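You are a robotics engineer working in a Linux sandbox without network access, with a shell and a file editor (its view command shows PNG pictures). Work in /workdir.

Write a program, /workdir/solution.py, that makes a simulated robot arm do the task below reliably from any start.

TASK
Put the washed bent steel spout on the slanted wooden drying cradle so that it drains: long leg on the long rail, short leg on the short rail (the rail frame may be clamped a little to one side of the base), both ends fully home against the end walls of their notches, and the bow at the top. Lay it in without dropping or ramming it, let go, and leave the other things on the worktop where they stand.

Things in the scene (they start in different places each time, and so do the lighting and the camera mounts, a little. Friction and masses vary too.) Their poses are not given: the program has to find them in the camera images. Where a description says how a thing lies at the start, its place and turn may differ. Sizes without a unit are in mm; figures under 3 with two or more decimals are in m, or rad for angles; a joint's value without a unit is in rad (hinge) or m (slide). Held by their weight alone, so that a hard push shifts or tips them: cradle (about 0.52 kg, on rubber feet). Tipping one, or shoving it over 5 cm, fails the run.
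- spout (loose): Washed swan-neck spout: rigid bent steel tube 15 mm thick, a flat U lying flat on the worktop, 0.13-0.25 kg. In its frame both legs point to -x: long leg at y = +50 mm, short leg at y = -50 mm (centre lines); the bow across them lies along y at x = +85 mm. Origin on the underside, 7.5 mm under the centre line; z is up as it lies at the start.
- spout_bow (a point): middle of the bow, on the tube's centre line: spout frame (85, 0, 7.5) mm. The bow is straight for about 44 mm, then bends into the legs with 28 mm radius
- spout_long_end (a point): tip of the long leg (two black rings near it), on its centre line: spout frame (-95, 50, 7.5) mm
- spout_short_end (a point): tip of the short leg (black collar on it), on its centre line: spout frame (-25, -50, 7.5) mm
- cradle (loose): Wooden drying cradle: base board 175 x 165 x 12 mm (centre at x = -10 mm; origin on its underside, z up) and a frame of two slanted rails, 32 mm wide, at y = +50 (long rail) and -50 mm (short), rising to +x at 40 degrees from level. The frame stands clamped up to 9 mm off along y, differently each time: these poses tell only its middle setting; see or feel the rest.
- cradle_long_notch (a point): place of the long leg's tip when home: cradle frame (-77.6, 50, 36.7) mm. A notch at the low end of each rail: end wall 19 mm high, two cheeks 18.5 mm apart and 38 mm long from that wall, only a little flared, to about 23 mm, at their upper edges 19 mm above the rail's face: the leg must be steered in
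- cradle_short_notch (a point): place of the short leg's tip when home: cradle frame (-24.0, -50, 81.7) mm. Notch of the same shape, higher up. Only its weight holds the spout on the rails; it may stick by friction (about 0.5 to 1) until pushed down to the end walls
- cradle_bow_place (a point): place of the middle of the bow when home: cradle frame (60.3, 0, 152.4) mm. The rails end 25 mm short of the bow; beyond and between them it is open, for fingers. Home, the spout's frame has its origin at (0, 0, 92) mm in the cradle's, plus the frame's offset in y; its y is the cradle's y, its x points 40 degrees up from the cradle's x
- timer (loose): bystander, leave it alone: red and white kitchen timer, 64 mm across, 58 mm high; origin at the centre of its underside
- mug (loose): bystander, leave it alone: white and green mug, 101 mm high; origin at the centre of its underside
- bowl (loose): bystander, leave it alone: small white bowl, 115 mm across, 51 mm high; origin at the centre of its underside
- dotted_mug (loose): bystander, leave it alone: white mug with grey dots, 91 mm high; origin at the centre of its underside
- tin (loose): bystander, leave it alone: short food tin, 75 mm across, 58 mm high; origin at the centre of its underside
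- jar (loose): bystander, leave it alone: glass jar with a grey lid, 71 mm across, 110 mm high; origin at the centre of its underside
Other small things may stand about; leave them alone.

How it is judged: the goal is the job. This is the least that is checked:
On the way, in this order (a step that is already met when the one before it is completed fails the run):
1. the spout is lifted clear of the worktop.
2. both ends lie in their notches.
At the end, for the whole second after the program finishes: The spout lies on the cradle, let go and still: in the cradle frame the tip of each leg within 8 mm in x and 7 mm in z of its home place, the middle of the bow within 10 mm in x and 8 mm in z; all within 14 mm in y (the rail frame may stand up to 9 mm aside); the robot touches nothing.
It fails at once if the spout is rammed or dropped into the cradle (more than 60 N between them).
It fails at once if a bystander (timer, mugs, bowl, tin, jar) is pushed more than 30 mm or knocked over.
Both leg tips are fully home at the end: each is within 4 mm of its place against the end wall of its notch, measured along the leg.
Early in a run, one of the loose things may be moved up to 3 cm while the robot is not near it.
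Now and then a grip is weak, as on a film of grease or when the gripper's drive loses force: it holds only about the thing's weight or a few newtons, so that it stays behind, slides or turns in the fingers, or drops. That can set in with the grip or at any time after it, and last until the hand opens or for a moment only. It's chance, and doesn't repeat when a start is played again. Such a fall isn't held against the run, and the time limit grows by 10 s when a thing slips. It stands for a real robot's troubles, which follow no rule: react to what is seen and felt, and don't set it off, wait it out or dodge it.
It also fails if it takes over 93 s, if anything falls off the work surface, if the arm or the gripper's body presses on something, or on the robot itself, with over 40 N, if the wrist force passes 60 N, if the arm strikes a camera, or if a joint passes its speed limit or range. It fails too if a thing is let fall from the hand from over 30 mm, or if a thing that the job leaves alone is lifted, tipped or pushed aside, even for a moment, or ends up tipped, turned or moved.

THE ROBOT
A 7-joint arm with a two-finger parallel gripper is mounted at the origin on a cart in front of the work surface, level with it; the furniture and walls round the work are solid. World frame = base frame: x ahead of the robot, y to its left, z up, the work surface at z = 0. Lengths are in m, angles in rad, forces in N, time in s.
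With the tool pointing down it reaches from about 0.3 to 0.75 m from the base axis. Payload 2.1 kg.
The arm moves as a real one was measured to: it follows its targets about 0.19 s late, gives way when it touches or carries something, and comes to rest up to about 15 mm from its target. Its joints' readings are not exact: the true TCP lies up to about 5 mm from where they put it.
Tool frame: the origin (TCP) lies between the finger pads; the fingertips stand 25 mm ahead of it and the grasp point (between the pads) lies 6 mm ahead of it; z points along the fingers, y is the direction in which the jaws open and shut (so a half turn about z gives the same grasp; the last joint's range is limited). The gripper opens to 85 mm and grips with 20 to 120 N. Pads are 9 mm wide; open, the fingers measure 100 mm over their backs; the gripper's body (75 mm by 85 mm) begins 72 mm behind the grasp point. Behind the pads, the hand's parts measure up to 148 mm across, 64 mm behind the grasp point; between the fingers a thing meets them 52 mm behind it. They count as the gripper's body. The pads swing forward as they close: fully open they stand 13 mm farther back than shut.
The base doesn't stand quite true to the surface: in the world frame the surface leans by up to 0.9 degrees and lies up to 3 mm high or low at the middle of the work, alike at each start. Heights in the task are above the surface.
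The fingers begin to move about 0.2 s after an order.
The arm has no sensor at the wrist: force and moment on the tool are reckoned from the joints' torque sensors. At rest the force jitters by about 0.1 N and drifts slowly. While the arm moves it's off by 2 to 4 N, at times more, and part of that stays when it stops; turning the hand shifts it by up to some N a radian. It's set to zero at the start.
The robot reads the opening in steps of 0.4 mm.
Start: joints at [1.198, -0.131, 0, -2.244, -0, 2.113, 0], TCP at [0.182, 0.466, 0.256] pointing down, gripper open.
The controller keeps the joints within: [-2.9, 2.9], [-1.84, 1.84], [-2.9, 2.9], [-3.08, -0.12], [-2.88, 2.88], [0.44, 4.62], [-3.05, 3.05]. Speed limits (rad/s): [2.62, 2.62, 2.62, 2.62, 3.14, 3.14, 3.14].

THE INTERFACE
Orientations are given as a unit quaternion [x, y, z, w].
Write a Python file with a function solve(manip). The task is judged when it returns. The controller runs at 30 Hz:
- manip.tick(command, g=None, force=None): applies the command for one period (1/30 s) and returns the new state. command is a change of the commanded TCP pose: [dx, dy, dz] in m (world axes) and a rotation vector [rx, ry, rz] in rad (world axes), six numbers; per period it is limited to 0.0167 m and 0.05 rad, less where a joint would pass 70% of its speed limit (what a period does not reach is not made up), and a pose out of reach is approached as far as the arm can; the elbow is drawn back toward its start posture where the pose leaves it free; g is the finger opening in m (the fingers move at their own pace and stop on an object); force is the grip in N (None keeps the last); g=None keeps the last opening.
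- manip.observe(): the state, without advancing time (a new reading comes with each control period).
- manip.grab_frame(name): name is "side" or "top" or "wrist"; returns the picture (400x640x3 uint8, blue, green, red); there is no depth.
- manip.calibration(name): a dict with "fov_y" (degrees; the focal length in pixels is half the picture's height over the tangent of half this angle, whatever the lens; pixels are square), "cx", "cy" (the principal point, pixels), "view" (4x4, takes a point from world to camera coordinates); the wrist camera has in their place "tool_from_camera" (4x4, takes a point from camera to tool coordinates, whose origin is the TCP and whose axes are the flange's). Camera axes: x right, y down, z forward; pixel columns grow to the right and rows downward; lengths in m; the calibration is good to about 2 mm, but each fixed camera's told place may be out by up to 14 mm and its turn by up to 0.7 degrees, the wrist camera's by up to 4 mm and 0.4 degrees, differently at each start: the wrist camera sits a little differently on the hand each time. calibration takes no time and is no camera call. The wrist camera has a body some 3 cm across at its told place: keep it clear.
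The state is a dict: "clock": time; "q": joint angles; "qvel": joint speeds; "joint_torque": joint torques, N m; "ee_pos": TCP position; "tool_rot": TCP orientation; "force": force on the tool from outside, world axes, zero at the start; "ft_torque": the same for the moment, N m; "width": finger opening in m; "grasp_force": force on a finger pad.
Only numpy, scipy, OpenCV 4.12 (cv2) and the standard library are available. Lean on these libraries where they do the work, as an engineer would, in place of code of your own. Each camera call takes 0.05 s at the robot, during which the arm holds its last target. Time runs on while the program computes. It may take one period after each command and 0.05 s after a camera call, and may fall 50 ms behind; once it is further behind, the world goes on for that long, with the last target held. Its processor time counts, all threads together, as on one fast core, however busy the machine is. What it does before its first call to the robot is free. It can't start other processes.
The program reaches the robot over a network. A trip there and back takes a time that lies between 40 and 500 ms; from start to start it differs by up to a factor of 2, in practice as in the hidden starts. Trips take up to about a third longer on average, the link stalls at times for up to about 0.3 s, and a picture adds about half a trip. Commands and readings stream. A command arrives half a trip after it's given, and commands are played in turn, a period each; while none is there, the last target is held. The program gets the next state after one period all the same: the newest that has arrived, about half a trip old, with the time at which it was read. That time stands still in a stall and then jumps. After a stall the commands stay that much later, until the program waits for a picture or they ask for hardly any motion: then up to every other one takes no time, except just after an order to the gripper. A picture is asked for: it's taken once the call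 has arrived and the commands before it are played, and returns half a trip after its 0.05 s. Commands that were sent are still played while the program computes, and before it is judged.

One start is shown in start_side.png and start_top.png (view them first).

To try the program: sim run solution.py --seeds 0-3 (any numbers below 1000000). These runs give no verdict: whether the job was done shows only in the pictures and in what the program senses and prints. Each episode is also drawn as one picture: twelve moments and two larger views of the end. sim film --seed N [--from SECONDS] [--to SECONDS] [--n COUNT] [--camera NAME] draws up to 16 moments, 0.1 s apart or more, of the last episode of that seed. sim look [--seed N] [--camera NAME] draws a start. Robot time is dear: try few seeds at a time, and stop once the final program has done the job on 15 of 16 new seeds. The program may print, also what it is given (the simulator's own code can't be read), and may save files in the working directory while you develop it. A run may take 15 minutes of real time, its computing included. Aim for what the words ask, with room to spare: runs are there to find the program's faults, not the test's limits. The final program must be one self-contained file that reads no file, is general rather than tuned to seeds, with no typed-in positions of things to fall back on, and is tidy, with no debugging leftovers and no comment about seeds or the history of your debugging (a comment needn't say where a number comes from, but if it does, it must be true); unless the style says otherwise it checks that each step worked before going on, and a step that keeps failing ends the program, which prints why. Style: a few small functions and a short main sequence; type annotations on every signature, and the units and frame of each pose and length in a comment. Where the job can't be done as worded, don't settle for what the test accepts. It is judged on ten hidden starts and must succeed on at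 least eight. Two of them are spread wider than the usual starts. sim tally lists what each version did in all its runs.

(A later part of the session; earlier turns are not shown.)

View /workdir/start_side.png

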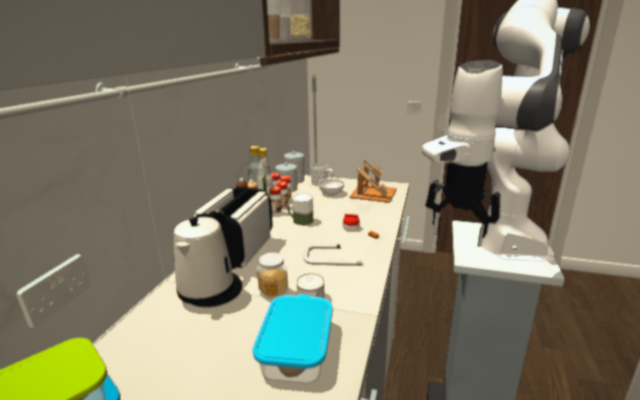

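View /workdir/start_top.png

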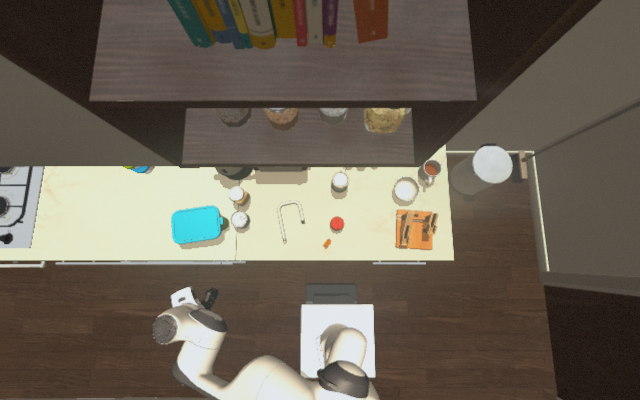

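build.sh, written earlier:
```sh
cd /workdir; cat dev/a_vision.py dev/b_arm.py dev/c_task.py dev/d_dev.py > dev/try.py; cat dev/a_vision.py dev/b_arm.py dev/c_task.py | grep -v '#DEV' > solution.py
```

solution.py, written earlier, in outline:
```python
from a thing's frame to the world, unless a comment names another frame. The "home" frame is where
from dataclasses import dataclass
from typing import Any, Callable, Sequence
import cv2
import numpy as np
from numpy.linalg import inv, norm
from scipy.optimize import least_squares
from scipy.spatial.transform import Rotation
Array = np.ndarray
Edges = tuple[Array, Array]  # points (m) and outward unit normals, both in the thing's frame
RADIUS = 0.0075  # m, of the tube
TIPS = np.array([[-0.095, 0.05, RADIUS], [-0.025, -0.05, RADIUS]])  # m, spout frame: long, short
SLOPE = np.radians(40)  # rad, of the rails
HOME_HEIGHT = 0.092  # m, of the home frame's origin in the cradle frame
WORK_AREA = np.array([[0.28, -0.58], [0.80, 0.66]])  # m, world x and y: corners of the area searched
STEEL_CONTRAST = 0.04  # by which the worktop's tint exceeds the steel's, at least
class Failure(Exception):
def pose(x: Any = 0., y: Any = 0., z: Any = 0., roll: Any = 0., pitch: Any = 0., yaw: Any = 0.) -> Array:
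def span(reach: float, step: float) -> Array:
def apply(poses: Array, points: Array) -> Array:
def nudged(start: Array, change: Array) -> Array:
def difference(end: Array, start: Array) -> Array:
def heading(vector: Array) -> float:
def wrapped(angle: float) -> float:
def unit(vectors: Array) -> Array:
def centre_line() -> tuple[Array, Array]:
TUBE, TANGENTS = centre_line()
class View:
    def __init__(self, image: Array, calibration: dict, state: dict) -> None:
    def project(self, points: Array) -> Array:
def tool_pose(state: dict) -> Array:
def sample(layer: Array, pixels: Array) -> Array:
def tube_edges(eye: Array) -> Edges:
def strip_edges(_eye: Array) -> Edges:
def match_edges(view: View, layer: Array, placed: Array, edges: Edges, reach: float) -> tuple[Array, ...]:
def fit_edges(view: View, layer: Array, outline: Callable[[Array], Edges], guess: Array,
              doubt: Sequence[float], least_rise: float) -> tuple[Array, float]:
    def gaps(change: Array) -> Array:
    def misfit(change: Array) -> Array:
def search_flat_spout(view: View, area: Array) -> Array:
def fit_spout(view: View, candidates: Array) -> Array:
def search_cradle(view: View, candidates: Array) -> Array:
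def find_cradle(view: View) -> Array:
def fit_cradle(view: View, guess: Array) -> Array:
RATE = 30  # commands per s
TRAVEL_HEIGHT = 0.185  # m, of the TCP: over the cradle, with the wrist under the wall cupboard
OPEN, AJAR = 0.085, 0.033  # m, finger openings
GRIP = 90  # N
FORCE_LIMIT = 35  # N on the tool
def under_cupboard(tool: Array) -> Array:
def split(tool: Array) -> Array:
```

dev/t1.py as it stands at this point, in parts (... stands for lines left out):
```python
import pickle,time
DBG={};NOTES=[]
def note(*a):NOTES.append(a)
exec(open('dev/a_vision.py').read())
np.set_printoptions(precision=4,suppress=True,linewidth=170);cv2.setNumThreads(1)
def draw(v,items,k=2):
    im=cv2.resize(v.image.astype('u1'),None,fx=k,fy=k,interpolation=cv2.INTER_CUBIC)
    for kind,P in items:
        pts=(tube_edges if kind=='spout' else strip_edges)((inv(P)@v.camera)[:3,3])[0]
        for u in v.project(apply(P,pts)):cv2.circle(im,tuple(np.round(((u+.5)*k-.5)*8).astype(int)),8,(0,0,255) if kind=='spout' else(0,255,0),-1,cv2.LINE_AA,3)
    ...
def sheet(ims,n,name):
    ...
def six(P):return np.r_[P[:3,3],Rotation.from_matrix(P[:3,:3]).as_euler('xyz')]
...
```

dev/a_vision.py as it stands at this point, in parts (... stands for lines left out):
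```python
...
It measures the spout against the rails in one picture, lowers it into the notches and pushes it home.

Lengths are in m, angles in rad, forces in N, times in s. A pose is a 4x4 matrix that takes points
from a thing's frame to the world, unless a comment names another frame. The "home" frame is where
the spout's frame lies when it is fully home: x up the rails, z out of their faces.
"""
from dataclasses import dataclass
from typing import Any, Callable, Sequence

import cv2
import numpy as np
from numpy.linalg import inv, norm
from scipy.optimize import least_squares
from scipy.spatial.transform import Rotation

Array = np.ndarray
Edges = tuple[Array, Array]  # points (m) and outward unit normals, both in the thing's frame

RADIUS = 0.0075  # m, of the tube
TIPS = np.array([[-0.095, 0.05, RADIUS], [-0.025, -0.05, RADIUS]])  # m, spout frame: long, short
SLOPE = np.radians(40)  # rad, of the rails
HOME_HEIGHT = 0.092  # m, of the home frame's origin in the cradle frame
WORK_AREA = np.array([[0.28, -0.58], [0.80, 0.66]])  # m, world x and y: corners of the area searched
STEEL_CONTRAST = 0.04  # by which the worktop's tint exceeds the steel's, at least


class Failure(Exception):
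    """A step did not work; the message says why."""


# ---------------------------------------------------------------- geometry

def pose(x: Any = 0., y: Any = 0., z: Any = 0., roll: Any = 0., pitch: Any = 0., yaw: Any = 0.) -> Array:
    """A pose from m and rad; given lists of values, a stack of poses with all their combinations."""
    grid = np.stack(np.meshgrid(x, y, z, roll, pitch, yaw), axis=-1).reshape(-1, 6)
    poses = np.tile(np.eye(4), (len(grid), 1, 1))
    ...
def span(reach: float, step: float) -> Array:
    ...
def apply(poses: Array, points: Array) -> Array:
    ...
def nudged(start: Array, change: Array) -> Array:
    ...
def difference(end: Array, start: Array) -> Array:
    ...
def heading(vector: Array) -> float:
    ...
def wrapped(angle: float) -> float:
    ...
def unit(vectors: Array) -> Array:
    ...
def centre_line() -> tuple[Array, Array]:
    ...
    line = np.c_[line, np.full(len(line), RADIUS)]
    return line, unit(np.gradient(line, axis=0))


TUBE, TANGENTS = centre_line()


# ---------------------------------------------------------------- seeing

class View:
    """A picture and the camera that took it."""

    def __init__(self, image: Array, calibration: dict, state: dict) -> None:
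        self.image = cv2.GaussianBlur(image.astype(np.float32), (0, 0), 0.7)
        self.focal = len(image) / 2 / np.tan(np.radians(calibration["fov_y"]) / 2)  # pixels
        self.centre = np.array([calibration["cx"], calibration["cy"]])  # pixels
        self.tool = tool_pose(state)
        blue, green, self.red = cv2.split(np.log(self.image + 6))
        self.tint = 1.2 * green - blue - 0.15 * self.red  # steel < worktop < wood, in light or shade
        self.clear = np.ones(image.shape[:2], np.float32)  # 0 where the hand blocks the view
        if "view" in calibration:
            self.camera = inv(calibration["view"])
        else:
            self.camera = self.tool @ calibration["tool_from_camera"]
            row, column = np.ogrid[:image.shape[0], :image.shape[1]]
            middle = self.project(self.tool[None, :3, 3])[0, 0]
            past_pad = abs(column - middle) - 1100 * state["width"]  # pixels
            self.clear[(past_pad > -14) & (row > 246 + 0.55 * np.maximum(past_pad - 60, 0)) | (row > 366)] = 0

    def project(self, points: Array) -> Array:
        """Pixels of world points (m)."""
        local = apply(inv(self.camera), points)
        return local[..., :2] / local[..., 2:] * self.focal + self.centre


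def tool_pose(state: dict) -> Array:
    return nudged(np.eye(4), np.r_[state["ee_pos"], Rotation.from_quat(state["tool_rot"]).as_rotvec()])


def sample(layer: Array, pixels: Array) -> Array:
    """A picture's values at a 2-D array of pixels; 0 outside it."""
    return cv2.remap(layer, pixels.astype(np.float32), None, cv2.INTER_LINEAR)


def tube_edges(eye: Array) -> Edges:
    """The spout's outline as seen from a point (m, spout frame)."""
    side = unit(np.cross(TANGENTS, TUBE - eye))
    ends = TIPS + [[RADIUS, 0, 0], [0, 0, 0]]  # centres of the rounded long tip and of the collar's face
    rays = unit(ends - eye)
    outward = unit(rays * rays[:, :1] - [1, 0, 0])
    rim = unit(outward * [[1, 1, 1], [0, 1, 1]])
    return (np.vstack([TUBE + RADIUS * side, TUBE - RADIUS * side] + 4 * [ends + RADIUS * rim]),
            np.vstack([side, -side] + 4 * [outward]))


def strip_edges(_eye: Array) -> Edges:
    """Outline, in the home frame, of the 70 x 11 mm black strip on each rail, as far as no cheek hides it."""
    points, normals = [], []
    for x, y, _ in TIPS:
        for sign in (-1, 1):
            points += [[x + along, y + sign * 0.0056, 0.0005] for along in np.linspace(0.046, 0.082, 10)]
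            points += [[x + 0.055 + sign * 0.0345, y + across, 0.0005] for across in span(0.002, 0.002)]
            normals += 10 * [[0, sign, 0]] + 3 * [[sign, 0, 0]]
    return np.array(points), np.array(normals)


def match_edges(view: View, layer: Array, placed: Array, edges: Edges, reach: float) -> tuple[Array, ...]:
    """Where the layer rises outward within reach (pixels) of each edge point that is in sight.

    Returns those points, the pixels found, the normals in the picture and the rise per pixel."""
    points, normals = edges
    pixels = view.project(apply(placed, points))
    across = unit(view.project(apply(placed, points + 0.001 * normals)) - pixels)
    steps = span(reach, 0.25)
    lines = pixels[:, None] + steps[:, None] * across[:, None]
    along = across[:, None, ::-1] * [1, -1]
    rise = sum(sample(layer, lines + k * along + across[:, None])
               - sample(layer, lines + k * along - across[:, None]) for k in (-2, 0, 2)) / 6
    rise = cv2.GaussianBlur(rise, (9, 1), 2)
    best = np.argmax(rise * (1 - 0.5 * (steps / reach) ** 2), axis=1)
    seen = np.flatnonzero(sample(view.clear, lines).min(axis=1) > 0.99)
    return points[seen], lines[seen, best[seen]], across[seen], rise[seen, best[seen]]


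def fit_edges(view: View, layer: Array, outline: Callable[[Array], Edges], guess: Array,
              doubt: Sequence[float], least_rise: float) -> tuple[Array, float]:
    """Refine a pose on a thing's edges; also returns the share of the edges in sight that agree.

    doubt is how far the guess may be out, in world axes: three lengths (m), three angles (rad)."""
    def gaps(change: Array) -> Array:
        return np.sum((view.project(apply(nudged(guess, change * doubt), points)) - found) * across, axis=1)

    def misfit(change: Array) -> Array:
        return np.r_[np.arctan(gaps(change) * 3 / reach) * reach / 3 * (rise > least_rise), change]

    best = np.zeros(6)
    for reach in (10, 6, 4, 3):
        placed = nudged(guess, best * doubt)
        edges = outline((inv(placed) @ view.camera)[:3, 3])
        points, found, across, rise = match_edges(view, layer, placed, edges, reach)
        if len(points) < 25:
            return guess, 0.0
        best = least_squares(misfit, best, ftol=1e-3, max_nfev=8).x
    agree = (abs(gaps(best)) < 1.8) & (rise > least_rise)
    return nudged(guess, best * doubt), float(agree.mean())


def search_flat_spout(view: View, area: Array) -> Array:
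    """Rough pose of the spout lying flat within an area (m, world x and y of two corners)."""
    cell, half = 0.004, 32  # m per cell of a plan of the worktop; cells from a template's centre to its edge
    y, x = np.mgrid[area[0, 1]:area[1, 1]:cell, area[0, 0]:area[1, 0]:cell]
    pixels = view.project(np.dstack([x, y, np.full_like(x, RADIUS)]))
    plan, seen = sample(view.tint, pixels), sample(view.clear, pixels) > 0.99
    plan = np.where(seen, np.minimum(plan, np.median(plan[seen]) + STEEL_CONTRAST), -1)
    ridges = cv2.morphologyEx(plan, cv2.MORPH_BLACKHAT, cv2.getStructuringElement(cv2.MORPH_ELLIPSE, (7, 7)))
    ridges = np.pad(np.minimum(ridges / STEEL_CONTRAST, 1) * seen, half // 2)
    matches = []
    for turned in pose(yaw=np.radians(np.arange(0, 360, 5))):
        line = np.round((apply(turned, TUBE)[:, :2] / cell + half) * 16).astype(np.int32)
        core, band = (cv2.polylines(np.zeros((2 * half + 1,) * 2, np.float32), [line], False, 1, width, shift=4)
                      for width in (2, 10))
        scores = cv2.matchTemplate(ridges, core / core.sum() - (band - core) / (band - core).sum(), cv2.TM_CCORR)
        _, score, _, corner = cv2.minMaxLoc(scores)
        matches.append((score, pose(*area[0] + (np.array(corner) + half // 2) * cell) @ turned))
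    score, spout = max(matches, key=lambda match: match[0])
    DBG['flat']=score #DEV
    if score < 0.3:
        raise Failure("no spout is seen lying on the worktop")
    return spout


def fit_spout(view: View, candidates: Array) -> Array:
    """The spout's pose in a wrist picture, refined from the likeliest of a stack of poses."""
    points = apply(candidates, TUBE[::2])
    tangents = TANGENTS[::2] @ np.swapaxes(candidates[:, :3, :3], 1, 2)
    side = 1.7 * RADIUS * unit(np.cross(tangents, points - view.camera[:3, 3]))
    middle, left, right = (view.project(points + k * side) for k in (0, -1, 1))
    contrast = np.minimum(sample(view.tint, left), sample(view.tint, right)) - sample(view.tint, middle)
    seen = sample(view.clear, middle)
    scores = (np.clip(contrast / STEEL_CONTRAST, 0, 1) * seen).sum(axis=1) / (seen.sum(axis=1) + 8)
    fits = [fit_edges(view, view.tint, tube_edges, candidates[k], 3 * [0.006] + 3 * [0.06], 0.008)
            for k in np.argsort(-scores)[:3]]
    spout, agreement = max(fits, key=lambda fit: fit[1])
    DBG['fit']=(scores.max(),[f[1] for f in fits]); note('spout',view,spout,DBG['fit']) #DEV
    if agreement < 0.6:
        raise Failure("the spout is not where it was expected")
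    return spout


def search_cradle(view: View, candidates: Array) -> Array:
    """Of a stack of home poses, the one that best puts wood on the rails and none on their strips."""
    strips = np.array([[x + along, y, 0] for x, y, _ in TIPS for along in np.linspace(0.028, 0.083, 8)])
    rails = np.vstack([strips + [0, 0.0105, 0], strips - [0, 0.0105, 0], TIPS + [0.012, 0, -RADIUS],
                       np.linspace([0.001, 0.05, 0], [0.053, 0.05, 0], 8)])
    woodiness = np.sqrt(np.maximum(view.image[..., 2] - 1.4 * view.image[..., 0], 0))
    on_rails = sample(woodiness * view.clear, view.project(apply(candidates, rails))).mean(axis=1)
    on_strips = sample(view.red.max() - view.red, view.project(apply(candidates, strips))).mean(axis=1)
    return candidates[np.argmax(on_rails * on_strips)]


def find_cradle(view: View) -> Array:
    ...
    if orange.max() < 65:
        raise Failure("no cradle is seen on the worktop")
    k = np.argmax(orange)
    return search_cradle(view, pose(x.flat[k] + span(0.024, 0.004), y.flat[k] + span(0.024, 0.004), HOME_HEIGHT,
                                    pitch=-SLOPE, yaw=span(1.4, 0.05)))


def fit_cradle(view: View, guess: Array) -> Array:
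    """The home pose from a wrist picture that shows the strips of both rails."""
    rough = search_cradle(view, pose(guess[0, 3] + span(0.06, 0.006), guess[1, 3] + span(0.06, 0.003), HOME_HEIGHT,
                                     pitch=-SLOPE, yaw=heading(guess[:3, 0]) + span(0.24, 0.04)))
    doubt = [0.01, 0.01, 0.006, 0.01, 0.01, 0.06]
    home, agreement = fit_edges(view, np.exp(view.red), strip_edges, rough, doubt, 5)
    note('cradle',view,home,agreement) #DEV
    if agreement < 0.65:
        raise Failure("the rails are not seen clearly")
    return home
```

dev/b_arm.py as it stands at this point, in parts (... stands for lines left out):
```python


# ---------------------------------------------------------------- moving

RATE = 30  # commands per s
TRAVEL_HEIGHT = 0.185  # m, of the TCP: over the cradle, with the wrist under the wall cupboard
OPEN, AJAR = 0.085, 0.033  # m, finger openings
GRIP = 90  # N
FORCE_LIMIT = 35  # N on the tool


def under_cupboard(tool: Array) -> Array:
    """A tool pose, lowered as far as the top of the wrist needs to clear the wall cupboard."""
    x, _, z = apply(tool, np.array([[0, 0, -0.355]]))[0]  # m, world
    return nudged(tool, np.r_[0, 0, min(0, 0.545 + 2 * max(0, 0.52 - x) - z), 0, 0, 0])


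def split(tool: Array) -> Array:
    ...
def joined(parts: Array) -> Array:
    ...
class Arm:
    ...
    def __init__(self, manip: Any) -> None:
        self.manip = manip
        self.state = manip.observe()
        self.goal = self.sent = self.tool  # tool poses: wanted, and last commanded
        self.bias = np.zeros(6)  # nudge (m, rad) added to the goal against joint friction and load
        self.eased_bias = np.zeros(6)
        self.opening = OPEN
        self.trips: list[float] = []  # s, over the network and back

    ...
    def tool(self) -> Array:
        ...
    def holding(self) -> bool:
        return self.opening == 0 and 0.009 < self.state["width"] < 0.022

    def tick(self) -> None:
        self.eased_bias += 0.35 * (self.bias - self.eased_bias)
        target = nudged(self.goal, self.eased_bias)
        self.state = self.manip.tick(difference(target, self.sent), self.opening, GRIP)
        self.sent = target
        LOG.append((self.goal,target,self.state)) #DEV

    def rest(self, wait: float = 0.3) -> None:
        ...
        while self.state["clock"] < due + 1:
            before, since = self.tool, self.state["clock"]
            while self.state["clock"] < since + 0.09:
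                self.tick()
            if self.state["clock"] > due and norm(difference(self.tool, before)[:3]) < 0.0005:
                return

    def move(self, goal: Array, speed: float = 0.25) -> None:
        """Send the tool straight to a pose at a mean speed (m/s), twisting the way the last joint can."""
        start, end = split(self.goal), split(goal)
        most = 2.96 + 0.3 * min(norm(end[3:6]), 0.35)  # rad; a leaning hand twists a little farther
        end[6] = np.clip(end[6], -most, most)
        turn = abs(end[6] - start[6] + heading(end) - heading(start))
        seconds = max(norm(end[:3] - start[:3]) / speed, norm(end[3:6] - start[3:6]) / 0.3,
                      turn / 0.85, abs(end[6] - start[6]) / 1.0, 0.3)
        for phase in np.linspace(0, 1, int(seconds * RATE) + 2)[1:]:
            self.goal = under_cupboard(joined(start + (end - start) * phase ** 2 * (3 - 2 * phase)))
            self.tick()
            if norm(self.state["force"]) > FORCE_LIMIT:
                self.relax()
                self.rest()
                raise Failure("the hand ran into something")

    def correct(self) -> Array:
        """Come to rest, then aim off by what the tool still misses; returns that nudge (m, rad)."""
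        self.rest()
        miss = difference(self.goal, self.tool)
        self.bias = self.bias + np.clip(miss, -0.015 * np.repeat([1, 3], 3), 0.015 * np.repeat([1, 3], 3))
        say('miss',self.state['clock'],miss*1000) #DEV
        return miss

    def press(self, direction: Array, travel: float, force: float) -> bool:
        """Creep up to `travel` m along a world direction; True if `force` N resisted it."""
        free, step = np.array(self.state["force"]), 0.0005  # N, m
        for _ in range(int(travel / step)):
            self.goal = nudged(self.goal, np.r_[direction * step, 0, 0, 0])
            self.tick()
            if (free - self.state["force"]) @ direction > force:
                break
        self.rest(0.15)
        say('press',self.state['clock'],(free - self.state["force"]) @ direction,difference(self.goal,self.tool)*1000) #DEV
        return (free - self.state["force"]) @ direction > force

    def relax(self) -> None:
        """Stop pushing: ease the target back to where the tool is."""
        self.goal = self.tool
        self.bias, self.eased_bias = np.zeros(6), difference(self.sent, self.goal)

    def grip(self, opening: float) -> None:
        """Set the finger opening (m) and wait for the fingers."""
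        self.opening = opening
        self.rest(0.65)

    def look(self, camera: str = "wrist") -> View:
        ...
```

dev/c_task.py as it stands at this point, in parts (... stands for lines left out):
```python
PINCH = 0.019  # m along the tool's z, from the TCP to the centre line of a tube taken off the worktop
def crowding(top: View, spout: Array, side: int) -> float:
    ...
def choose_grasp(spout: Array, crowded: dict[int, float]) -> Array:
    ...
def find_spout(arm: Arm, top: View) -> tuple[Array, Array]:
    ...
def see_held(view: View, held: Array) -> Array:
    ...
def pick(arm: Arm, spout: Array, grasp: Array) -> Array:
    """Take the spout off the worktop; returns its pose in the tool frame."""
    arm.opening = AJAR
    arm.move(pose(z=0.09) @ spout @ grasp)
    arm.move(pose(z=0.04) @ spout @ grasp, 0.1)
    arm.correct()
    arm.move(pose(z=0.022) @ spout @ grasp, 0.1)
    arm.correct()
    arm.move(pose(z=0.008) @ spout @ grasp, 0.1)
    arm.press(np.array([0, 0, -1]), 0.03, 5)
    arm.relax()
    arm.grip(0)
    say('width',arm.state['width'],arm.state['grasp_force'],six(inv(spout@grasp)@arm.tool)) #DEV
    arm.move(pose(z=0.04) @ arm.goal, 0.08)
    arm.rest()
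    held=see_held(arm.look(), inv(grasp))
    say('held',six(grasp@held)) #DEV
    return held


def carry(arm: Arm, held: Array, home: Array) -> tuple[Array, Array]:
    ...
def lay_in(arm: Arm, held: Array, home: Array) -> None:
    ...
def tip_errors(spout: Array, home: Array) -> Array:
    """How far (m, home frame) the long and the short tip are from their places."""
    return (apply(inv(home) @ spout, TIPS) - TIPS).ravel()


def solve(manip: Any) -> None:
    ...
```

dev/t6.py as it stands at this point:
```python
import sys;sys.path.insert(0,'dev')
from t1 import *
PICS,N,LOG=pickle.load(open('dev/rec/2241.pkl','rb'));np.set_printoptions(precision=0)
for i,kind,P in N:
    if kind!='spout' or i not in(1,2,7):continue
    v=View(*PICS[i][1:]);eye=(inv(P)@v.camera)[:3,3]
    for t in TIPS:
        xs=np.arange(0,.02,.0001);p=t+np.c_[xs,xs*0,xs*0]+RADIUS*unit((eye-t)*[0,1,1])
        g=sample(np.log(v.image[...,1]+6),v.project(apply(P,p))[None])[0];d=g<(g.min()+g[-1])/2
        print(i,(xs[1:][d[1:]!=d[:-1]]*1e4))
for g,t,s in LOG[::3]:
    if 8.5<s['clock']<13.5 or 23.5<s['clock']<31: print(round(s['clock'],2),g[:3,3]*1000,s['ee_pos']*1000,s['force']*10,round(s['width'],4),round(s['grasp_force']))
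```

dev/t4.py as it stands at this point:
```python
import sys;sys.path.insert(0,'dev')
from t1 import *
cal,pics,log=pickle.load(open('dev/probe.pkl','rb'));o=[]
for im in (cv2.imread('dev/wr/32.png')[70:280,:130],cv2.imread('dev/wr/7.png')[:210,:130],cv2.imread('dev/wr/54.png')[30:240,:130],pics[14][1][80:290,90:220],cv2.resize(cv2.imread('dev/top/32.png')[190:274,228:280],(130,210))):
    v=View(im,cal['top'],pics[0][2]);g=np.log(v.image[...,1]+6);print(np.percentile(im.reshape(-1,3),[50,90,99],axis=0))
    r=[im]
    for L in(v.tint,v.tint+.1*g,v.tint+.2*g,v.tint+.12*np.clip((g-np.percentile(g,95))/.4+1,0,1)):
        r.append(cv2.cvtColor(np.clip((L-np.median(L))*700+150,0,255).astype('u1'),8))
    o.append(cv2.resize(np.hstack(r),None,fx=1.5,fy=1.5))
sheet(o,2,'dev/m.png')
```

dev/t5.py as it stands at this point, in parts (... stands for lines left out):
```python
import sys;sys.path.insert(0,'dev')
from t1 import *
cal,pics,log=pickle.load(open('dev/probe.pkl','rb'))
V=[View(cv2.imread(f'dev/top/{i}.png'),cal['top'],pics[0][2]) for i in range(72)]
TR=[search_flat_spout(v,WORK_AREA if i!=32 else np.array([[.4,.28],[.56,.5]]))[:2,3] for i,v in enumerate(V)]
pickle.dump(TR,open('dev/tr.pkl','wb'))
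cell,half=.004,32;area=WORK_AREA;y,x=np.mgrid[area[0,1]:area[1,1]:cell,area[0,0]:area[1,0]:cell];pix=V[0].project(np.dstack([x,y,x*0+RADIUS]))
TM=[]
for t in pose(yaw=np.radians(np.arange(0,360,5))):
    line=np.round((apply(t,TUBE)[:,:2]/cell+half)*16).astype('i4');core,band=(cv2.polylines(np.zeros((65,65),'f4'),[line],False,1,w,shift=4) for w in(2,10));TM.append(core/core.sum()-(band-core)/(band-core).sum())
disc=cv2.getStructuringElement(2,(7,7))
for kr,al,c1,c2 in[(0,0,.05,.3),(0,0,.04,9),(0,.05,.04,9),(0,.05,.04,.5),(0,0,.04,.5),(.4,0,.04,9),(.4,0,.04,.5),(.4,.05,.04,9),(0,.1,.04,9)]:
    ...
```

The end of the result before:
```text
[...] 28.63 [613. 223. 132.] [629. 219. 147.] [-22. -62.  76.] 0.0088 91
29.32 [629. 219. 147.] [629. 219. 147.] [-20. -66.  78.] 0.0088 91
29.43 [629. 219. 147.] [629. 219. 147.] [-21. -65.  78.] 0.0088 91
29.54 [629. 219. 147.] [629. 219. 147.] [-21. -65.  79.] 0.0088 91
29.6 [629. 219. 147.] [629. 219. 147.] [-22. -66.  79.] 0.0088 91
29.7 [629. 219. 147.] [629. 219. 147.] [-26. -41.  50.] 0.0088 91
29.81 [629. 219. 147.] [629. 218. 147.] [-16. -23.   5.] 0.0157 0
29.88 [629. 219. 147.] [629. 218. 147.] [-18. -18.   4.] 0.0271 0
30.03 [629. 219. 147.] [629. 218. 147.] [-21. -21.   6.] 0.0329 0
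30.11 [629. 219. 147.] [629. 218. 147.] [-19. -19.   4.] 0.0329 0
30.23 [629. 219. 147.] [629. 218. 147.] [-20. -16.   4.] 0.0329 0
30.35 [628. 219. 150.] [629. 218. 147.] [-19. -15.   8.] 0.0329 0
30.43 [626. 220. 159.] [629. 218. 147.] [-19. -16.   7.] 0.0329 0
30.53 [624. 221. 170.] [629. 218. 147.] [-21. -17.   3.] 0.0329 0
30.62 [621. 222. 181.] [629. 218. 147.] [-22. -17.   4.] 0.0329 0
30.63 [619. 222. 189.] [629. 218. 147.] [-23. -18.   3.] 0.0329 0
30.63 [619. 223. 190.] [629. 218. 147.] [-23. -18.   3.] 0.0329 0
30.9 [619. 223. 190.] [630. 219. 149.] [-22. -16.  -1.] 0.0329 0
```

```bash
cd /workdir; python3 - <<'E'
s=open('dev/a_vision.py').read()
a=s.index('# ---------------------------------------------------------------- seeing');b=s.index('def search_cradle')
s=s[:a]+'''# ---------------------------------------------------------------- seeing

class View:
    """A picture and the camera that took it."""

    def __init__(self, image: Array, calibration: dict, state: dict) -> None:
        self.image = cv2.GaussianBlur(image.astype(np.float32), (0, 0), 0.7)
        self.focal = len(image) / 2 / np.tan(np.radians(calibration["fov_y"]) / 2)  # pixels
        self.centre = np.array([calibration["cx"], calibration["cy"]])  # pixels
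        self.tool = tool_pose(state)
        blue, green, self.red = cv2.split(np.log(self.image + 6))
        self.tint = 1.2 * green - blue - 0.15 * self.red  # steel < worktop < wood, in light or shade
        self.layers = np.dstack([self.tint, self.image[..., 2] / 500, green])
        self.clear = np.ones(image.shape[:2], np.float32)  # 0 where the hand blocks the view
        if "view" in calibration:
            self.camera = inv(calibration["view"])
        else:
            self.camera = self.tool @ calibration["tool_from_camera"]
            row, column = np.ogrid[:image.shape[0], :image.shape[1]]
            past_pad = abs(column - self.project(self.tool[None, :3, 3])[0, 0]) - 1100 * state["width"]  # pixels
            self.clear[row > np.interp(past_pad, [-15, -14, 45, 75, 120, 270], [364, 244, 244, 290, 303, 388])] = 0

    def project(self, points: Array) -> Array:
        """Pixels of world points (m)."""
        local = apply(inv(self.camera), points)
        return local[..., :2] / np.maximum(local[..., 2:], 0.01) * self.focal + self.centre


def tool_pose(state: dict) -> Array:
    return nudged(np.eye(4), np.r_[state["ee_pos"], Rotation.from_quat(state["tool_rot"]).as_rotvec()])


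def sample(layer: Array, pixels: Array) -> Array:
    """A picture's values at a 2-D array of pixels; 0 outside it."""
    return cv2.remap(layer, pixels.astype(np.float32), None, cv2.INTER_LINEAR)


def tube_edges(eye: Array) -> Edges:
    """The spout's outline and the edges of its rings and collar, seen from a point (m, spout frame)."""
    side = unit(np.cross(TANGENTS, TUBE - eye))
    marks = TIPS[[0, 0, 0, 0, 1]] + np.outer([0.0088, 0.0112, 0.0168, 0.0192, 0.0117], [1, 0, 0])
    to_steel = np.outer([-1, 1, -1, 1, 1], [1, 0, 0])
    facing = unit((eye - marks) * [0, 1, 1])
    on_marks = [marks + RADIUS * unit(facing + k * np.cross(facing, [1, 0, 0])) for k in (-0.3, 0, 0.3)]
    return Edges(np.vstack([TUBE + RADIUS * side, TUBE - RADIUS * side] + on_marks),
                 np.vstack([side, -side] + 3 * [to_steel]), np.repeat([False, True], [2 * len(TUBE), 3 * len(marks)]))


def strip_edges(_eye: Array) -> Edges:
    """Outline, in the home frame, of the 69 x 11 mm black strip on each rail, as far as no cheek hides it."""
    points, normals = [], []
    for x, y, _ in TIPS:
        for sign in (-1, 1):
            points += [[x + along, y + sign * 0.0056, 0.0005] for along in np.linspace(0.046, 0.082, 10)]
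            points += [[x + 0.055 + sign * 0.0345, y + across, 0.0005] for across in span(0.002, 0.002)]
            normals += 10 * [[0, sign, 0]] + 3 * [[sign, 0, 0]]
    return Edges(np.array(points), np.array(normals), np.full(len(points), True))


def match_edges(view: View, placed: Array, edges: Edges, reach: float) -> tuple[Array, Array, Array, Array]:
    """Look for each edge point of a placed thing within `reach` pixels along its normal.

    Returns per point the pixel found, the normal in the picture, and whether it is in sight and distinct."""
    pixels = view.project(apply(placed, edges.points))
    across = unit(view.project(apply(placed, edges.points + 0.001 * edges.normals)) - pixels)[:, None]
    steps, along = span(reach, 0.25), across[..., ::-1] * [1, -1]
    lines = pixels[:, None] + steps[:, None] * across
    tint, light, shading = cv2.split(sum(sample(view.layers, lines + k * along + across)
                                         - sample(view.layers, lines + k * along - across) for k in (-2, 0, 2)) / 6)
    rise = cv2.GaussianBlur(np.where(edges.black[:, None], light, tint + 0.03 * abs(shading)), (9, 1), 2)
    best = np.arange(len(rise)), np.argmax(rise * (1 - 0.5 * (steps / reach) ** 2), axis=1)
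    seen = sample(view.clear, lines).min(axis=1) > 0.99
    return lines[best], across[:, 0], seen, seen & (rise[best] > 0.008)


def fit_edges(view: View, outline: Callable[[Array], Edges], guess: Array, doubt: Array) -> tuple[float, Array]:
    """Refine a pose on a thing's edges; returns first the share of edge points that agree, in the worst part.

    doubt is how far the guess may be out, in world axes: three lengths (m), three angles (rad)."""
    def gaps(change: Array) -> Array:
        return np.sum((view.project(apply(nudged(guess, change * doubt), edges.points)) - found) * across, axis=1)

    def misfit(change: Array) -> Array:
        return np.r_[np.arctan(gaps(change) * 3 / reach) * reach / 3 * distinct, change]

    best = np.zeros(6)
    for reach in (10, 6, 4, 3):
        placed = nudged(guess, best * doubt)
        edges = outline((inv(placed) @ view.camera)[:3, 3])
        found, across, seen, distinct = match_edges(view, placed, edges, reach)
        best = least_squares(misfit, best, ftol=1e-3, max_nfev=8).x
    agree = distinct & (abs(gaps(best)) < 1.8)
    parts = (edges.points[:, 1] > 0, edges.points[:, 1] < 0, edges.black)
    return min(agree[part].sum() / max(seen[part].sum(), part.sum() / 5) for part in parts), nudged(guess, best * doubt)


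@cache
def spout_templates() -> list[tuple[Array, Array]]:
    """Plan-view templates of the spout, on either face and every 5 degrees, each with its pose in the plan."""
    templates = []
    for turned in pose(roll=[0, np.pi], yaw=np.radians(np.arange(0, 360, 5))) @ pose(z=-RADIUS):
        line = np.round((apply(turned, TUBE)[:, :2] / CELL + 32) * 16).astype(np.int32)
        core, band = (cv2.polylines(np.zeros((65, 65), np.float32), [line], False, 1, width, shift=4)
                      for width in (2, 10))
        templates.append((core / core.sum() - (band - core) / (band - core).sum(), turned))
    return templates


def search_plane(view: View, plane: Array, extent: Sequence[float]) -> tuple[float, Array]:
    """Score and pose of the best match for a spout in a frame's x-y plane, within extent (m) of its origin."""
    x, y = np.meshgrid(span(extent[0], CELL), span(extent[1], CELL))
    pixels = view.project(apply(plane, np.dstack([x, y, 0 * x])))
    plan, seen = sample(view.tint, pixels), sample(view.clear, pixels) > 0.99
    plan = np.where(seen, np.minimum(plan, np.median(plan[seen]) + STEEL_CONTRAST), -1)
    ridges = cv2.morphologyEx(plan, cv2.MORPH_BLACKHAT, cv2.getStructuringElement(cv2.MORPH_ELLIPSE, (7, 7)))
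    ridges = np.pad(np.minimum(ridges / STEEL_CONTRAST, 1) * seen, 16)
    matches = []
    for template, turned in spout_templates():
        _, score, _, (column, row) = cv2.minMaxLoc(cv2.matchTemplate(ridges, template, cv2.TM_CCORR))
        matches.append((score, (row + 16, column + 16), turned))
    score, cell, turned = max(matches, key=itemgetter(0))
    return score, plane @ pose(x[cell], y[cell]) @ turned


def fit_spout(view: View, guess: Array, others: Array) -> Array:
    """The spout's pose in a wrist picture, refined from a guess or else from the likeliest of other poses."""
    doubt = np.repeat([0.006, 0.06], 3)  # m, rad
    fits = [fit_edges(view, tube_edges, guess, doubt)]
    if fits[0][0] < 0.7:
        points = apply(others, TUBE[::2])
        tangents = TANGENTS[::2] @ np.swapaxes(others[:, :3, :3], 1, 2)
        side = RADIUS * unit(np.cross(tangents, points - view.camera[:3, 3]))
        tints = [sample(view.tint, view.project(points + k * side)) for k in (-1.6, 1.6, -0.4, 0.4)]
        contrast = np.clip((np.minimum(*tints[:2]) - np.mean(tints[2:], axis=0)) / STEEL_CONTRAST, 0, 1)
        seen = sample(view.clear, view.project(points))
        collar, steel = sample(view.red, view.project(apply(others, TIPS[1] + [[0.006, 0, 0], [0.02, 0, 0]]))).T
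        scores = (contrast * seen).sum(axis=1) / (seen.sum(axis=1) + 8) + 0.15 * np.clip(steel - collar, 0, 1)
        fits += [fit_edges(view, tube_edges, others[k], doubt) for k in np.argsort(-scores)[:6]]
    agreement, spout = max(fits, key=itemgetter(0))
    note('spout',view,spout,[f[0] for f in fits]) #DEV
    if agreement < 0.5:
        raise Failure("the spout is not seen where it was expected")
    return spout


'''+s[b:]
s=s.replace("Edges = tuple[Array, Array]  # points (m) and outward unit normals, both in the thing's frame\n","")
s=s.replace("from typing import Any, Callable, Sequence","from functools import cache\nfrom operator import itemgetter\nfrom typing import Any, Callable, NamedTuple, Sequence")
s=s.replace("\n\n\nclass Failure",'''\nCELL = 0.004  # m per cell of a plan view


class Edges(NamedTuple):
    """Points on the edges that a thing shows in a picture."""
    points: Array  # m, the thing's frame
    normals: Array  # outward unit vectors, the thing's frame
    black: Array  # True at the edge of a black patch, False at an edge of bare steel
\n\nclass Failure''')
s=s.replace('''    doubt = [0.01, 0.01, 0.006, 0.01, 0.01, 0.06]
    home, agreement = fit_edges(view, np.exp(view.red), strip_edges, rough, doubt, 5)''','''    agreement, home = fit_edges(view, strip_edges, rough, np.array([0.01, 0.01, 0.006, 0.01, 0.01, 0.06]))''')
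s=s.replace('''def fit_cradle(view: View, guess: Array) -> Array:
    """The home pose from a wrist picture that shows the strips of both rails."""''','''def fit_cradle(view: View, guess: Array) -> tuple[float, Array]:
    """How well a wrist picture shows the strips of both rails (0 to 1), and the home pose that they give."""''')
s=s.replace('''    if agreement < 0.65:
        raise Failure("the rails are not seen clearly")
    return home''','''    return agreement, home''')
open('dev/a_vision.py','w').write(s)

s=open('dev/b_arm.py').read()
a=s.index('def under_cupboard');b=s.index('def split')
s=s[:a]+'''def within_room(tool: Array) -> Array:
    """A tool pose, drawn in as far as the reach needs and lowered for the wrist to clear the wall cupboard."""
    wrist, top = apply(tool, np.array([WRIST, [0, 0, -0.355]]))  # m, world
    inward = min(0, WRIST_REACH - norm(wrist[:2])) * unit(wrist[:2])
    down = min(0, 0.545 + 3 * max(0, 0.52 - top[0]) - top[2])
    return nudged(tool, np.r_[inward, down, 0, 0, 0])


'''+s[b:]
s=s.replace('TRAVEL_HEIGHT = 0.185  # m, of the TCP: over the cradle, with the wrist under the wall cupboard','''TRAVEL_HEIGHT = 0.2  # m, world z of the TCP: over the cradle and the bystanders
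WRIST = np.array([0, 0, -0.273])  # m, tool frame
WRIST_REACH = 0.765  # m from the base axis''').replace('GRIP = 90  # N','FIRM, LIGHT = 80, 20  # N, grips')
a=s.index('    def move');b=s.index('    def relax')
s=s[:a]+'''    def move(self, goal: Array, speed: float = 0.25) -> None:
        """Send the tool straight to a pose at a mean speed (m/s), twisting the way the last joint can."""
        start, end = split(self.goal), split(goal)
        if abs(end[6] - start[6]) > 5.6:
            end[6] = start[6] + wrapped(end[6] - start[6])
        most = 2.85 + 0.6 * min(norm(end[3:6]), 0.35)  # rad; a leaning hand twists a little farther
        end[6] = np.clip(end[6], -most, most)
        path = [within_room(joined(parts)) for parts in np.linspace(start, end, 9)]
        steps = 8 * np.array([difference(after, before) for before, after in zip(path, path[1:])])
        seconds = max(norm(steps[:, :3], axis=1).max() / speed, norm(steps[:, 3:], axis=1).max() / 0.85,
                      norm(end[3:6] - start[3:6]) / 0.3, abs(end[6] - start[6]) / 0.9, 0.3)
        carrying = self.holding
        for phase in np.linspace(0, 1, int(seconds * RATE) + 2)[1:]:
            self.goal = within_room(joined(start + (end - start) * phase ** 2 * (3 - 2 * phase)))
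            self.tick()
            if norm(self.state["force"]) > FORCE_LIMIT:
                self.relax()
                raise Failure("the hand ran into something")
            if carrying and not self.holding:
                raise Failure("the spout slipped out of the hand")

    def correct(self) -> None:
        """Come to rest, then aim off by what the tool still misses."""
        self.rest()
        most = np.repeat([0.015, 0.05], 3)  # m, rad
        self.bias = self.bias + np.clip(difference(self.goal, self.tool), -most, most)
        say('miss',self.state['clock'],difference(self.goal, self.tool)*1000,'q7',self.state['q'][6]) #DEV

    def press(self, direction: Array, travel: float, force: float) -> None:
        """Creep along a world direction until `force` N resists, or the target has gone `travel` m."""
        free, step = np.array(self.state["force"]), 0.0007  # N, m
        for _ in range(int(travel / step)):
            self.goal = nudged(self.goal, np.r_[direction * step, 0, 0, 0])
            self.tick()
            if (free - self.state["force"]) @ direction > force:
                break
        self.rest(0.15)
        say('press',self.state['clock'],(free - self.state["force"]) @ direction,difference(self.goal,self.tool)*1000) #DEV

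'''+s[b:]
s=s.replace('self.bias, self.eased_bias = np.zeros(6), difference(self.sent, self.goal)','self.eased_bias = difference(self.sent, self.goal)')
s=s.replace('0.009 < self','0.004 < self').replace('self.opening = OPEN\n','self.opening, self.squeeze = OPEN, FIRM\n        self.last_held_at = self.tool\n').replace('self.opening, GRIP)','self.opening, self.squeeze)')
s=s.replace('        self.sent = target\n','        self.sent = target\n        if self.holding:\n            self.last_held_at = self.tool\n').replace('''        self.opening = opening
        self.rest(0.65)''','''        self.opening, self.squeeze = opening, FIRM
        self.rest(0.5)''')
open('dev/b_arm.py','w').write(s)
E
cat > dev/c_task.py <<'E'


# ---------------------------------------------------------------- finding and taking the spout

PINCH = 0.019  # m along the tool's z, from the TCP to the centre line of a tube taken off the worktop


@dataclass
class Scene:
    """What is known of the things."""
    home: Array  # pose of the home frame
    spout: Array  # pose of the spout when it was last seen lying
    free_place: Array  # a pose for the spout on the worktop where nothing else stands
    overview: View  # a picture of that spout's surroundings
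    seen_at: Array  # the spout's pose according to that picture
    held: Array  # the spout's pose in the tool frame, while it is held


def tip_errors(spout: Array, home: Array) -> Array:
    """How far (m, home frame) the long and the short tip are from their places."""
    return apply(inv(home) @ spout, TIPS) - TIPS


def in_notches(spout: Array, home: Array) -> bool:
    return bool(np.all(abs(tip_errors(spout, home)) < [0.034, 0.005, 0.011]))


def about_leg(side: float, roll: Any, pitch: Any = 0., along: float = 0.) -> Array:
    """Turns (rad), in the spout frame, about the point at x = along (m) on a leg (+1 long, -1 short)."""
    pivot = pose(along, side * 0.05, RADIUS)
    return pivot @ pose(roll=roll, pitch=pitch) @ inv(pivot)


def leg_grasp(side: float, along: float, lean: float) -> Array:
    """Tool pose in the spout frame: on a leg at x = along (m), leaning (rad) towards the bow."""
    return pose(along, side * 0.05, RADIUS, np.pi, lean) @ pose(z=-PINCH)


def describe_grip(held: Array) -> tuple[float, float, float, float]:
    """Side, place along the leg (m), lean (rad) and the other leg's droop (rad), for a spout in the tool frame."""
    along, across, _, _ = inv(held) @ [0, 0, PINCH, 1]
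    side = np.sign(across)
    return side, along, np.arctan2(-held[2, 0], held[0, 0]), side * np.arctan2(held[1, 2], -held[1, 1])


def crowding(view: View, spout: Array, side: int) -> float:
    """Share of the room for the knuckles outside a leg that is not bare worktop."""
    x, y = np.meshgrid(np.linspace(0.015, 0.075, 12), np.linspace(0.088, 0.118, 7))  # m, spout frame
    room = sample(view.image, view.project(apply(spout, np.dstack([x, side * y, 0 * x])) + [0, 0, 0.05]))
    bare = sample(view.image, view.project(apply(spout, np.dstack([x - 0.02, y - 0.1, 0 * x]))))
    return float(np.mean(abs(room - np.median(bare, axis=(0, 1))).max(axis=2) > 14))


def choose_grasp(scene: Scene) -> Array:
    """Tool pose in the spout frame, about abreast of the centre of mass, with the jaws near level.

    Best is the long leg and half the rails' slope; neighbours, the back row or the reach may forbid it."""
    hand = np.array([[0, 0.066, -0.06], [0, -0.066, -0.06], [0.045, 0, -0.15], [0.075, 0.075, -0.18]])  # m, tool
    back_row = 0.72  # m, world x behind which the tall appliances stand
    roll = np.arctan2(scene.spout[2, 1], scene.spout[2, 2])
    options = []
    for side, along in ((1, 0.024), (-1, 0.036)):
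        crowded = crowding(scene.overview, scene.seen_at, side)
        for lean in np.radians([-15, 0, 10, 15, 20]):
            grasp = about_leg(side, np.clip(roll, -0.25, 0.25) - roll) @ leg_grasp(side, along, lean)
            tool = scene.spout @ grasp
            reach = norm(apply(tool, WRIST)[0, :2])
            too_far = max(0, apply(tool, hand)[:, 0].max() - back_row) + max(0, reach - WRIST_REACH, 0.39 - reach)
            too_flat = max(0, np.arccos(min(1, -tool[2, 2])) - 0.45)
            options.append((150 * too_far + 30 * too_flat + 10 * crowded - 0.5 * side + 25 * (0.4 - lean) ** 2, grasp))
    return min(options, key=itemgetter(0))[1]


def find_from_top(top: View) -> Array:
    """Rough pose of the spout lying flat on the worktop."""
    score, spout = search_plane(top, pose(*WORK_AREA.mean(axis=0), RADIUS), np.ptp(WORK_AREA, axis=0) / 2)
    if score < 0.35:
        raise Failure("no spout is seen on the worktop")
    return spout


def find_below(view: View, near: Array) -> Array:
    """The spout's pose near a point (m, world x and y) in a wrist picture: flat, or else propped on something."""
    _, flat = search_plane(view, pose(*near, RADIUS), [0.2, 0.2])
    try:
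        return fit_spout(view, flat, flat @ pose(span(0.004, 0.004), span(0.004, 0.004), yaw=span(0.04, 0.04)))
    except Failure:
        planes = pose(*near, [0.04, 0.1], span(0.6, 0.3), span(0.6, 0.3))
        others = np.array([search_plane(view, plane, [0.16, 0.16])[1] for plane in planes])
        return fit_spout(view, flat, others)


def look_down(arm: Arm, point: Array, yaw: float) -> View:
    """A wrist picture from above a point (m, world x and y), with the open hand turned to yaw (rad)."""
    arm.opening = OPEN
    arm.move(pose(*point, TRAVEL_HEIGHT, np.pi, yaw=yaw))
    arm.rest()
    return arm.look()


def survey(arm: Arm, scene: Scene) -> None:
    """Measure the lying spout from close above."""
    view = look_down(arm, scene.spout[:2, 3], heading(scene.spout[:3, 0]))
    agreement, spout = fit_edges(view, tube_edges, scene.spout, np.repeat([0.006, 0.06], 3))
    scene.spout = spout if agreement > 0.8 else find_below(view, scene.spout[:2, 3])


def take_hold(arm: Arm, scene: Scene) -> None:
    """Close the fingers on a leg, after feeling for the worktop or rail under it."""
    grasp = choose_grasp(scene)
    tool, on_rails = scene.spout @ grasp, in_notches(scene.spout, scene.home)
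    up = scene.home[:3, 2] if on_rails else np.array([0, 0, 1])
    say('spout',six(scene.spout),'grasp',six(grasp)) #DEV
    arm.opening = AJAR
    arm.move(pose(*up * min(0.09, max(0.04, TRAVEL_HEIGHT - tool[2, 3]))) @ tool)
    for height in (0.04, 0.02):
        arm.move(pose(*up * height) @ tool, 0.1)
        arm.correct()
    arm.move(pose(*up * 0.001) @ tool, 0.04)
    if on_rails or tool[2, 3] < 0.036:
        arm.press(-up, 0.018, 3.5)
        arm.relax()
    arm.grip(0)
    if not arm.holding:
        raise Failure("the fingers missed the spout")
    scene.held = inv(grasp)


def see_held(view: View, held: Array) -> Array:
    """The spout's pose in the tool frame, given where it was before it may have turned or slid."""
    side, along, _, _ = describe_grip(held)
    turns = about_leg(side, side * np.arange(-0.3, 1.8, 0.06), span(0.8, 0.1), along)
    others = (turns[:, None] @ pose(span(0.024, 0.008))).reshape(-1, 4, 4)
    return inv(view.tool) @ fit_spout(view, view.tool @ held, view.tool @ held @ others)


def check_grip(view: View, scene: Scene) -> None:
    """Measure the spout in the hand; it must still lie so that it can be laid in."""
    scene.held = see_held(view, scene.held)
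    side, along, lean, droop = describe_grip(scene.held)
    say('grip',side,along*1000,np.degrees(lean),np.degrees(droop),six(scene.held)) #DEV
    if abs(droop) > 0.13 or not -0.05 < lean < 0.75 or along < (-0.02 if side > 0 else 0.024):
        raise Failure("the spout lies askew in the fingers")


def lift(arm: Arm, scene: Scene) -> None:
    """Raise the spout a little, see that it came along, then raise it over everything."""
    arm.move(pose(z=0.04) @ arm.goal, 0.08)
    arm.rest()
    check_grip(arm.look(), scene)
    arm.move(pose(z=max(0, TRAVEL_HEIGHT - arm.goal[2, 3])) @ arm.goal, 0.15)


# ---------------------------------------------------------------- laying it in

def drawn_in(tool: Array, height: float, farthest: float) -> Array:
    """A tool pose shifted to a world z (m) and to a world x (m) of at most `farthest`."""
    return pose(min(0, farthest - tool[0, 3]), 0, height - tool[2, 3]) @ tool


def viewing_pose(scene: Scene, pitch: float = 0.) -> Array:
    """Tool pose that holds the spout above and beside the rails, its tips raised by pitch (rad)."""
    side, along, _, _ = describe_grip(scene.held)
    return scene.home @ pose(0.04, -side * 0.05, 0.065) @ about_leg(side, 0., pitch, along) @ inv(scene.held)


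def carry(arm: Arm, scene: Scene) -> None:
    """Bring the spout over the cradle, nearly level and clear of the back row while it turns."""
    arm.move(drawn_in(arm.goal, max(TRAVEL_HEIGHT, arm.goal[2, 3]), 0.55), 0.15)
    arm.move(drawn_in(viewing_pose(scene, 0.5), TRAVEL_HEIGHT + 0.005, 0.55), 0.2)


def measure_rails(arm: Arm, scene: Scene) -> None:
    """Measure rails and spout in one picture, so that the camera's own error cancels."""
    for _ in range(3):
        arm.move(viewing_pose(scene), 0.12)
        arm.rest(0.4)
        view = arm.look()
        agreement, home = fit_cradle(view, scene.home)
        check_grip(view, scene)
        scene.home = home
        say('home',six(home),(inv(home) @ view.tool)[1, 3]*1000) #DEV
        if agreement > 0.75 and abs((inv(home) @ view.tool)[1, 3]) < 0.02:
            return
    raise Failure("the rails are not seen clearly")


def hover_pose(scene: Scene, height: float) -> Array:
    """Tool pose on the line of descent, with the spout `height` m off the rails and short of the end walls."""
    return scene.home @ pose(0.008 + 0.6 * height, 0, height) @ inv(scene.held)


def line_up(arm: Arm, scene: Scene) -> None:
    """Bring the tips just over their notches, along the line of descent so that joint friction stays alike."""
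    arm.move(hover_pose(scene, 0.062), 0.07)
    arm.move(hover_pose(scene, 0.041), 0.06)
    arm.correct()
    arm.move(hover_pose(scene, 0.026), 0.05)
    for _ in range(4):
        arm.correct()
        if abs(tip_errors(arm.tool @ scene.held, scene.home)[:, 1]).max() < 0.0018:
            return


def lay_in(arm: Arm, scene: Scene) -> None:
    """Lower the legs between the cheeks, and see that they went in."""
    for _ in range(2):
        measure_rails(arm, scene)
        line_up(arm, scene)
        view = arm.look()
        errors = tip_errors(view.tool @ see_held(view, scene.held), scene.home)
        say('hover',errors.ravel()*1000) #DEV
        if abs(errors[:, 1]).max() < 0.007 and errors[:, 0].min() > 0.005:
            arm.move(hover_pose(scene, -0.005), 0.03)
            arm.rest()
            view = arm.look()
            say('down',tip_errors(view.tool @ see_held(view, scene.held), scene.home).ravel()*1000) #DEV
            if in_notches(view.tool @ see_held(view, scene.held), scene.home):
                return
        arm.move(hover_pose(scene, 0.062), 0.07)
    raise Failure("the legs do not go into the notches")


def push_home(arm: Arm, scene: Scene) -> None:
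    """Slide the spout down against the end walls, let go, and see that it lies there."""
    arm.press(scene.home[:3, :3] @ unit(np.array([-1, 0, -0.15])), 0.028, 7)
    arm.relax()
    arm.grip(AJAR)
    arm.move(pose(*scene.home[:3, :3] @ [0.02, 0, 0.05]) @ arm.goal, 0.08)
    arm.rest()
    scene.spout = fit_spout(arm.look(), scene.home, scene.home @ pose(np.arange(-0.02, 0.04, 0.004), span(0.004, 0.004)))
    errors = tip_errors(scene.spout, scene.home)
    print("tips from home (mm along, across, above the rails):", np.round(1000 * errors, 1).tolist())
    if not in_notches(scene.spout, scene.home) or errors[:, 0].max() > 0.003:
        raise Failure("the tips are not fully home")


# ---------------------------------------------------------------- starting over

def put_back(arm: Arm, scene: Scene) -> None:
    """Lay the spout flat where it came from; a drooping leg lands first and the held one swings down about it."""
    side, along, lean, _ = describe_grip(scene.held)
    arm.move(arm.goal)
    if norm(arm.tool[:2, 3] - scene.free_place[:2, 3]) > 0.1:
        above = scene.free_place @ pose(0, -side * 0.05, 0.17) @ leg_grasp(side, along, np.clip(lean, -0.35, 0.35))
        for waypoint in (drawn_in(arm.goal, 0.28, np.inf), drawn_in(arm.goal, 0.28, 0.46),
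                         drawn_in(above, 0.28, 0.46), above):
            arm.move(waypoint, 0.2)
        arm.rest()
        try:
            scene.held = see_held(arm.look(), scene.held)
        except Failure:  # hanging straight down, one leg hides the other
            scene.held = inv(leg_grasp(side, along, lean)) @ about_leg(side, side * np.pi / 2)
    side, along, lean, droop = describe_grip(scene.held)
    say('putback',arm.state['clock'],side,along*1000,np.degrees(lean),np.degrees(droop)) #DEV
    grasp = leg_grasp(side, along, np.clip(lean, -0.35, 0.35))
    for angle in np.linspace(max(droop, 0), 0, 2 + int(max(droop, 0) / 0.3)):
        arm.move(scene.free_place @ pose(0, -side * 0.1 * (1 - np.cos(angle)), 0.1 * np.sin(angle) - 0.008) @ grasp, 0.06)
        arm.squeeze = LIGHT
    arm.rest()
    arm.relax()


def start_over(arm: Arm, scene: Scene) -> None:
    """Empty the hand gently and find the spout again."""
    arm.rest(0.1)
    near = arm.last_held_at[:2, 3] if arm.opening == 0 else scene.spout[:2, 3]
    if arm.holding:
        try:
            put_back(arm, scene)
            near = scene.free_place[:2, 3]
        except Failure as reason:
            if arm.holding:
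                raise
            print(reason)
            near = arm.last_held_at[:2, 3]
    elif arm.opening > 0 and in_notches(scene.spout, scene.home):
        return
    arm.grip(AJAR)
    arm.move(pose(z=max(0, 0.17 - arm.goal[2, 3])) @ arm.goal)
    try:
        scene.overview = look_down(arm, near, heading(arm.goal[:3, 0]))
        scene.spout = scene.seen_at = find_below(scene.overview, near)
    except Failure:
        arm.move(arm.parked)
        scene.overview = arm.look("top")
        scene.spout = scene.seen_at = find_from_top(scene.overview)


def attempt(arm: Arm, scene: Scene) -> None:
    """Do what is left of the job, from wherever the spout lies."""
    if not in_notches(scene.spout, scene.home):
        survey(arm, scene)
    take_hold(arm, scene)
    if not in_notches(scene.spout, scene.home):
        lift(arm, scene)
        carry(arm, scene)
        lay_in(arm, scene)
    push_home(arm, scene)


def solve(manip: Any) -> None:
    cv2.setNumThreads(1)
    spout_templates()
    arm = Arm(manip)
    try:
        top = arm.look("top")
        spout = find_from_top(top)
        scene = Scene(find_cradle(top), spout, spout, top, spout, np.eye(4))
        for tries_left in (3, 2, 1, 0):
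            try:
                attempt(arm, scene)
                print("done: the spout lies home on the cradle")
                return
            except Failure as reason:
                if not tries_left:
                    raise
                print(f"at {arm.state['clock']:.0f} s {reason}; trying again")
                start_over(arm, scene)
    except Failure as reason:
        print(f"giving up: {reason}")
E
python3 - <<'E'
s=open('/workdir/dev/c_task.py').read()
s=s.replace("    arm.move(arm.goal)\n","")
s=s.replace('''find_below(view, scene.spout[:2, 3])
''','''find_below(view, scene.spout[:2, 3])
    if scene.spout[2, 2] > 0.995 and scene.spout[2, 3] < 0.012:
        scene.free_place = scene.spout
''')
s=s.replace('''    arm.grip(0)
''','''    arm.grip(0)
    arm.last_held_at = arm.tool
''')
open('/workdir/dev/c_task.py','w').write(s)
s=open('/workdir/dev/b_arm.py').read()
s=s.replace("        self.last_held_at = self.tool\n        self.trips","        self.parked = self.last_held_at = self.tool  # tool poses: out of the top camera's way; with the spout\n        self.trips")
open('/workdir/dev/b_arm.py','w').write(s)
s=open('/workdir/dev/mock.py').read()
a=s.index('    m=M()');b=s.index('        m.v=0')
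s=s[:a]+'''    import solution;cr=r.random()<.2;solution.crowding=lambda v,s,side:.3*cr*(side>0)
    sc=Scene(h,sp,sp,None,sp,None);m=M();a=Arm(m);a.trips=[.3];g=choose_grasp(sc);sc.held=inv(g);vs=[]
    for p,v in[(pose(*sp[:2,3],TRAVEL_HEIGHT,np.pi,yaw=heading(sp[:3,0])),.25),(pose(z=.09)@sp@g,.25),(sp@g,.1),(pose(z=.175)@sp@g,.15),(drawn_in(sp@g,.2,.55),.15),(drawn_in(viewing_pose(sc,.5),.205,.55),.2),(viewing_pose(sc),.12),(hover_pose(sc,.062),.07),(h@g,.04)]:
'''+s[b:]
open('/workdir/dev/mock.py','w').write(s)
E
sh dev/build.sh; OMP_NUM_THREADS=1 python3 dev/mock.py
cat > dev/t7.py <<'E'
import sys,time;exec(open('dev/try.py').read());cv2.setNumThreads(1)
P,N,_=pickle.load(open('dev/rec/2241.pkl','rb'));V=[View(*p[1:]) for p in P]
cal,pics,log=pickle.load(open('dev/probe.pkl','rb'));TR=pickle.load(open('dev/tr.pkl','rb'))
for i in range(72):
    s=find_from_top(View(cv2.imread(f'dev/top/{i}.png'),cal['top'],pics[0][2]))
    if s[2,2]<0 or norm(s[:2,3]-TR[i])>.015:print('BAD',i,six(s),TR[i]*1000)
s=find_from_top(V[0]);print(six(find_below(V[1],s[:2,3])));h=inv(leg_grasp(-1,.036,.35))
for v in V[2:7]:t=time.time();h=see_held(v,h);print(six(h),time.time()-t)
t=time.time();h=see_held(V[3],h@about_leg(-1,.6,.3,.03));print(six(h),time.time()-t)
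t=time.time();print(six(find_below(V[7],np.array([.63,.25]))),time.time()-t)
E
python3 dev/t7.py
```

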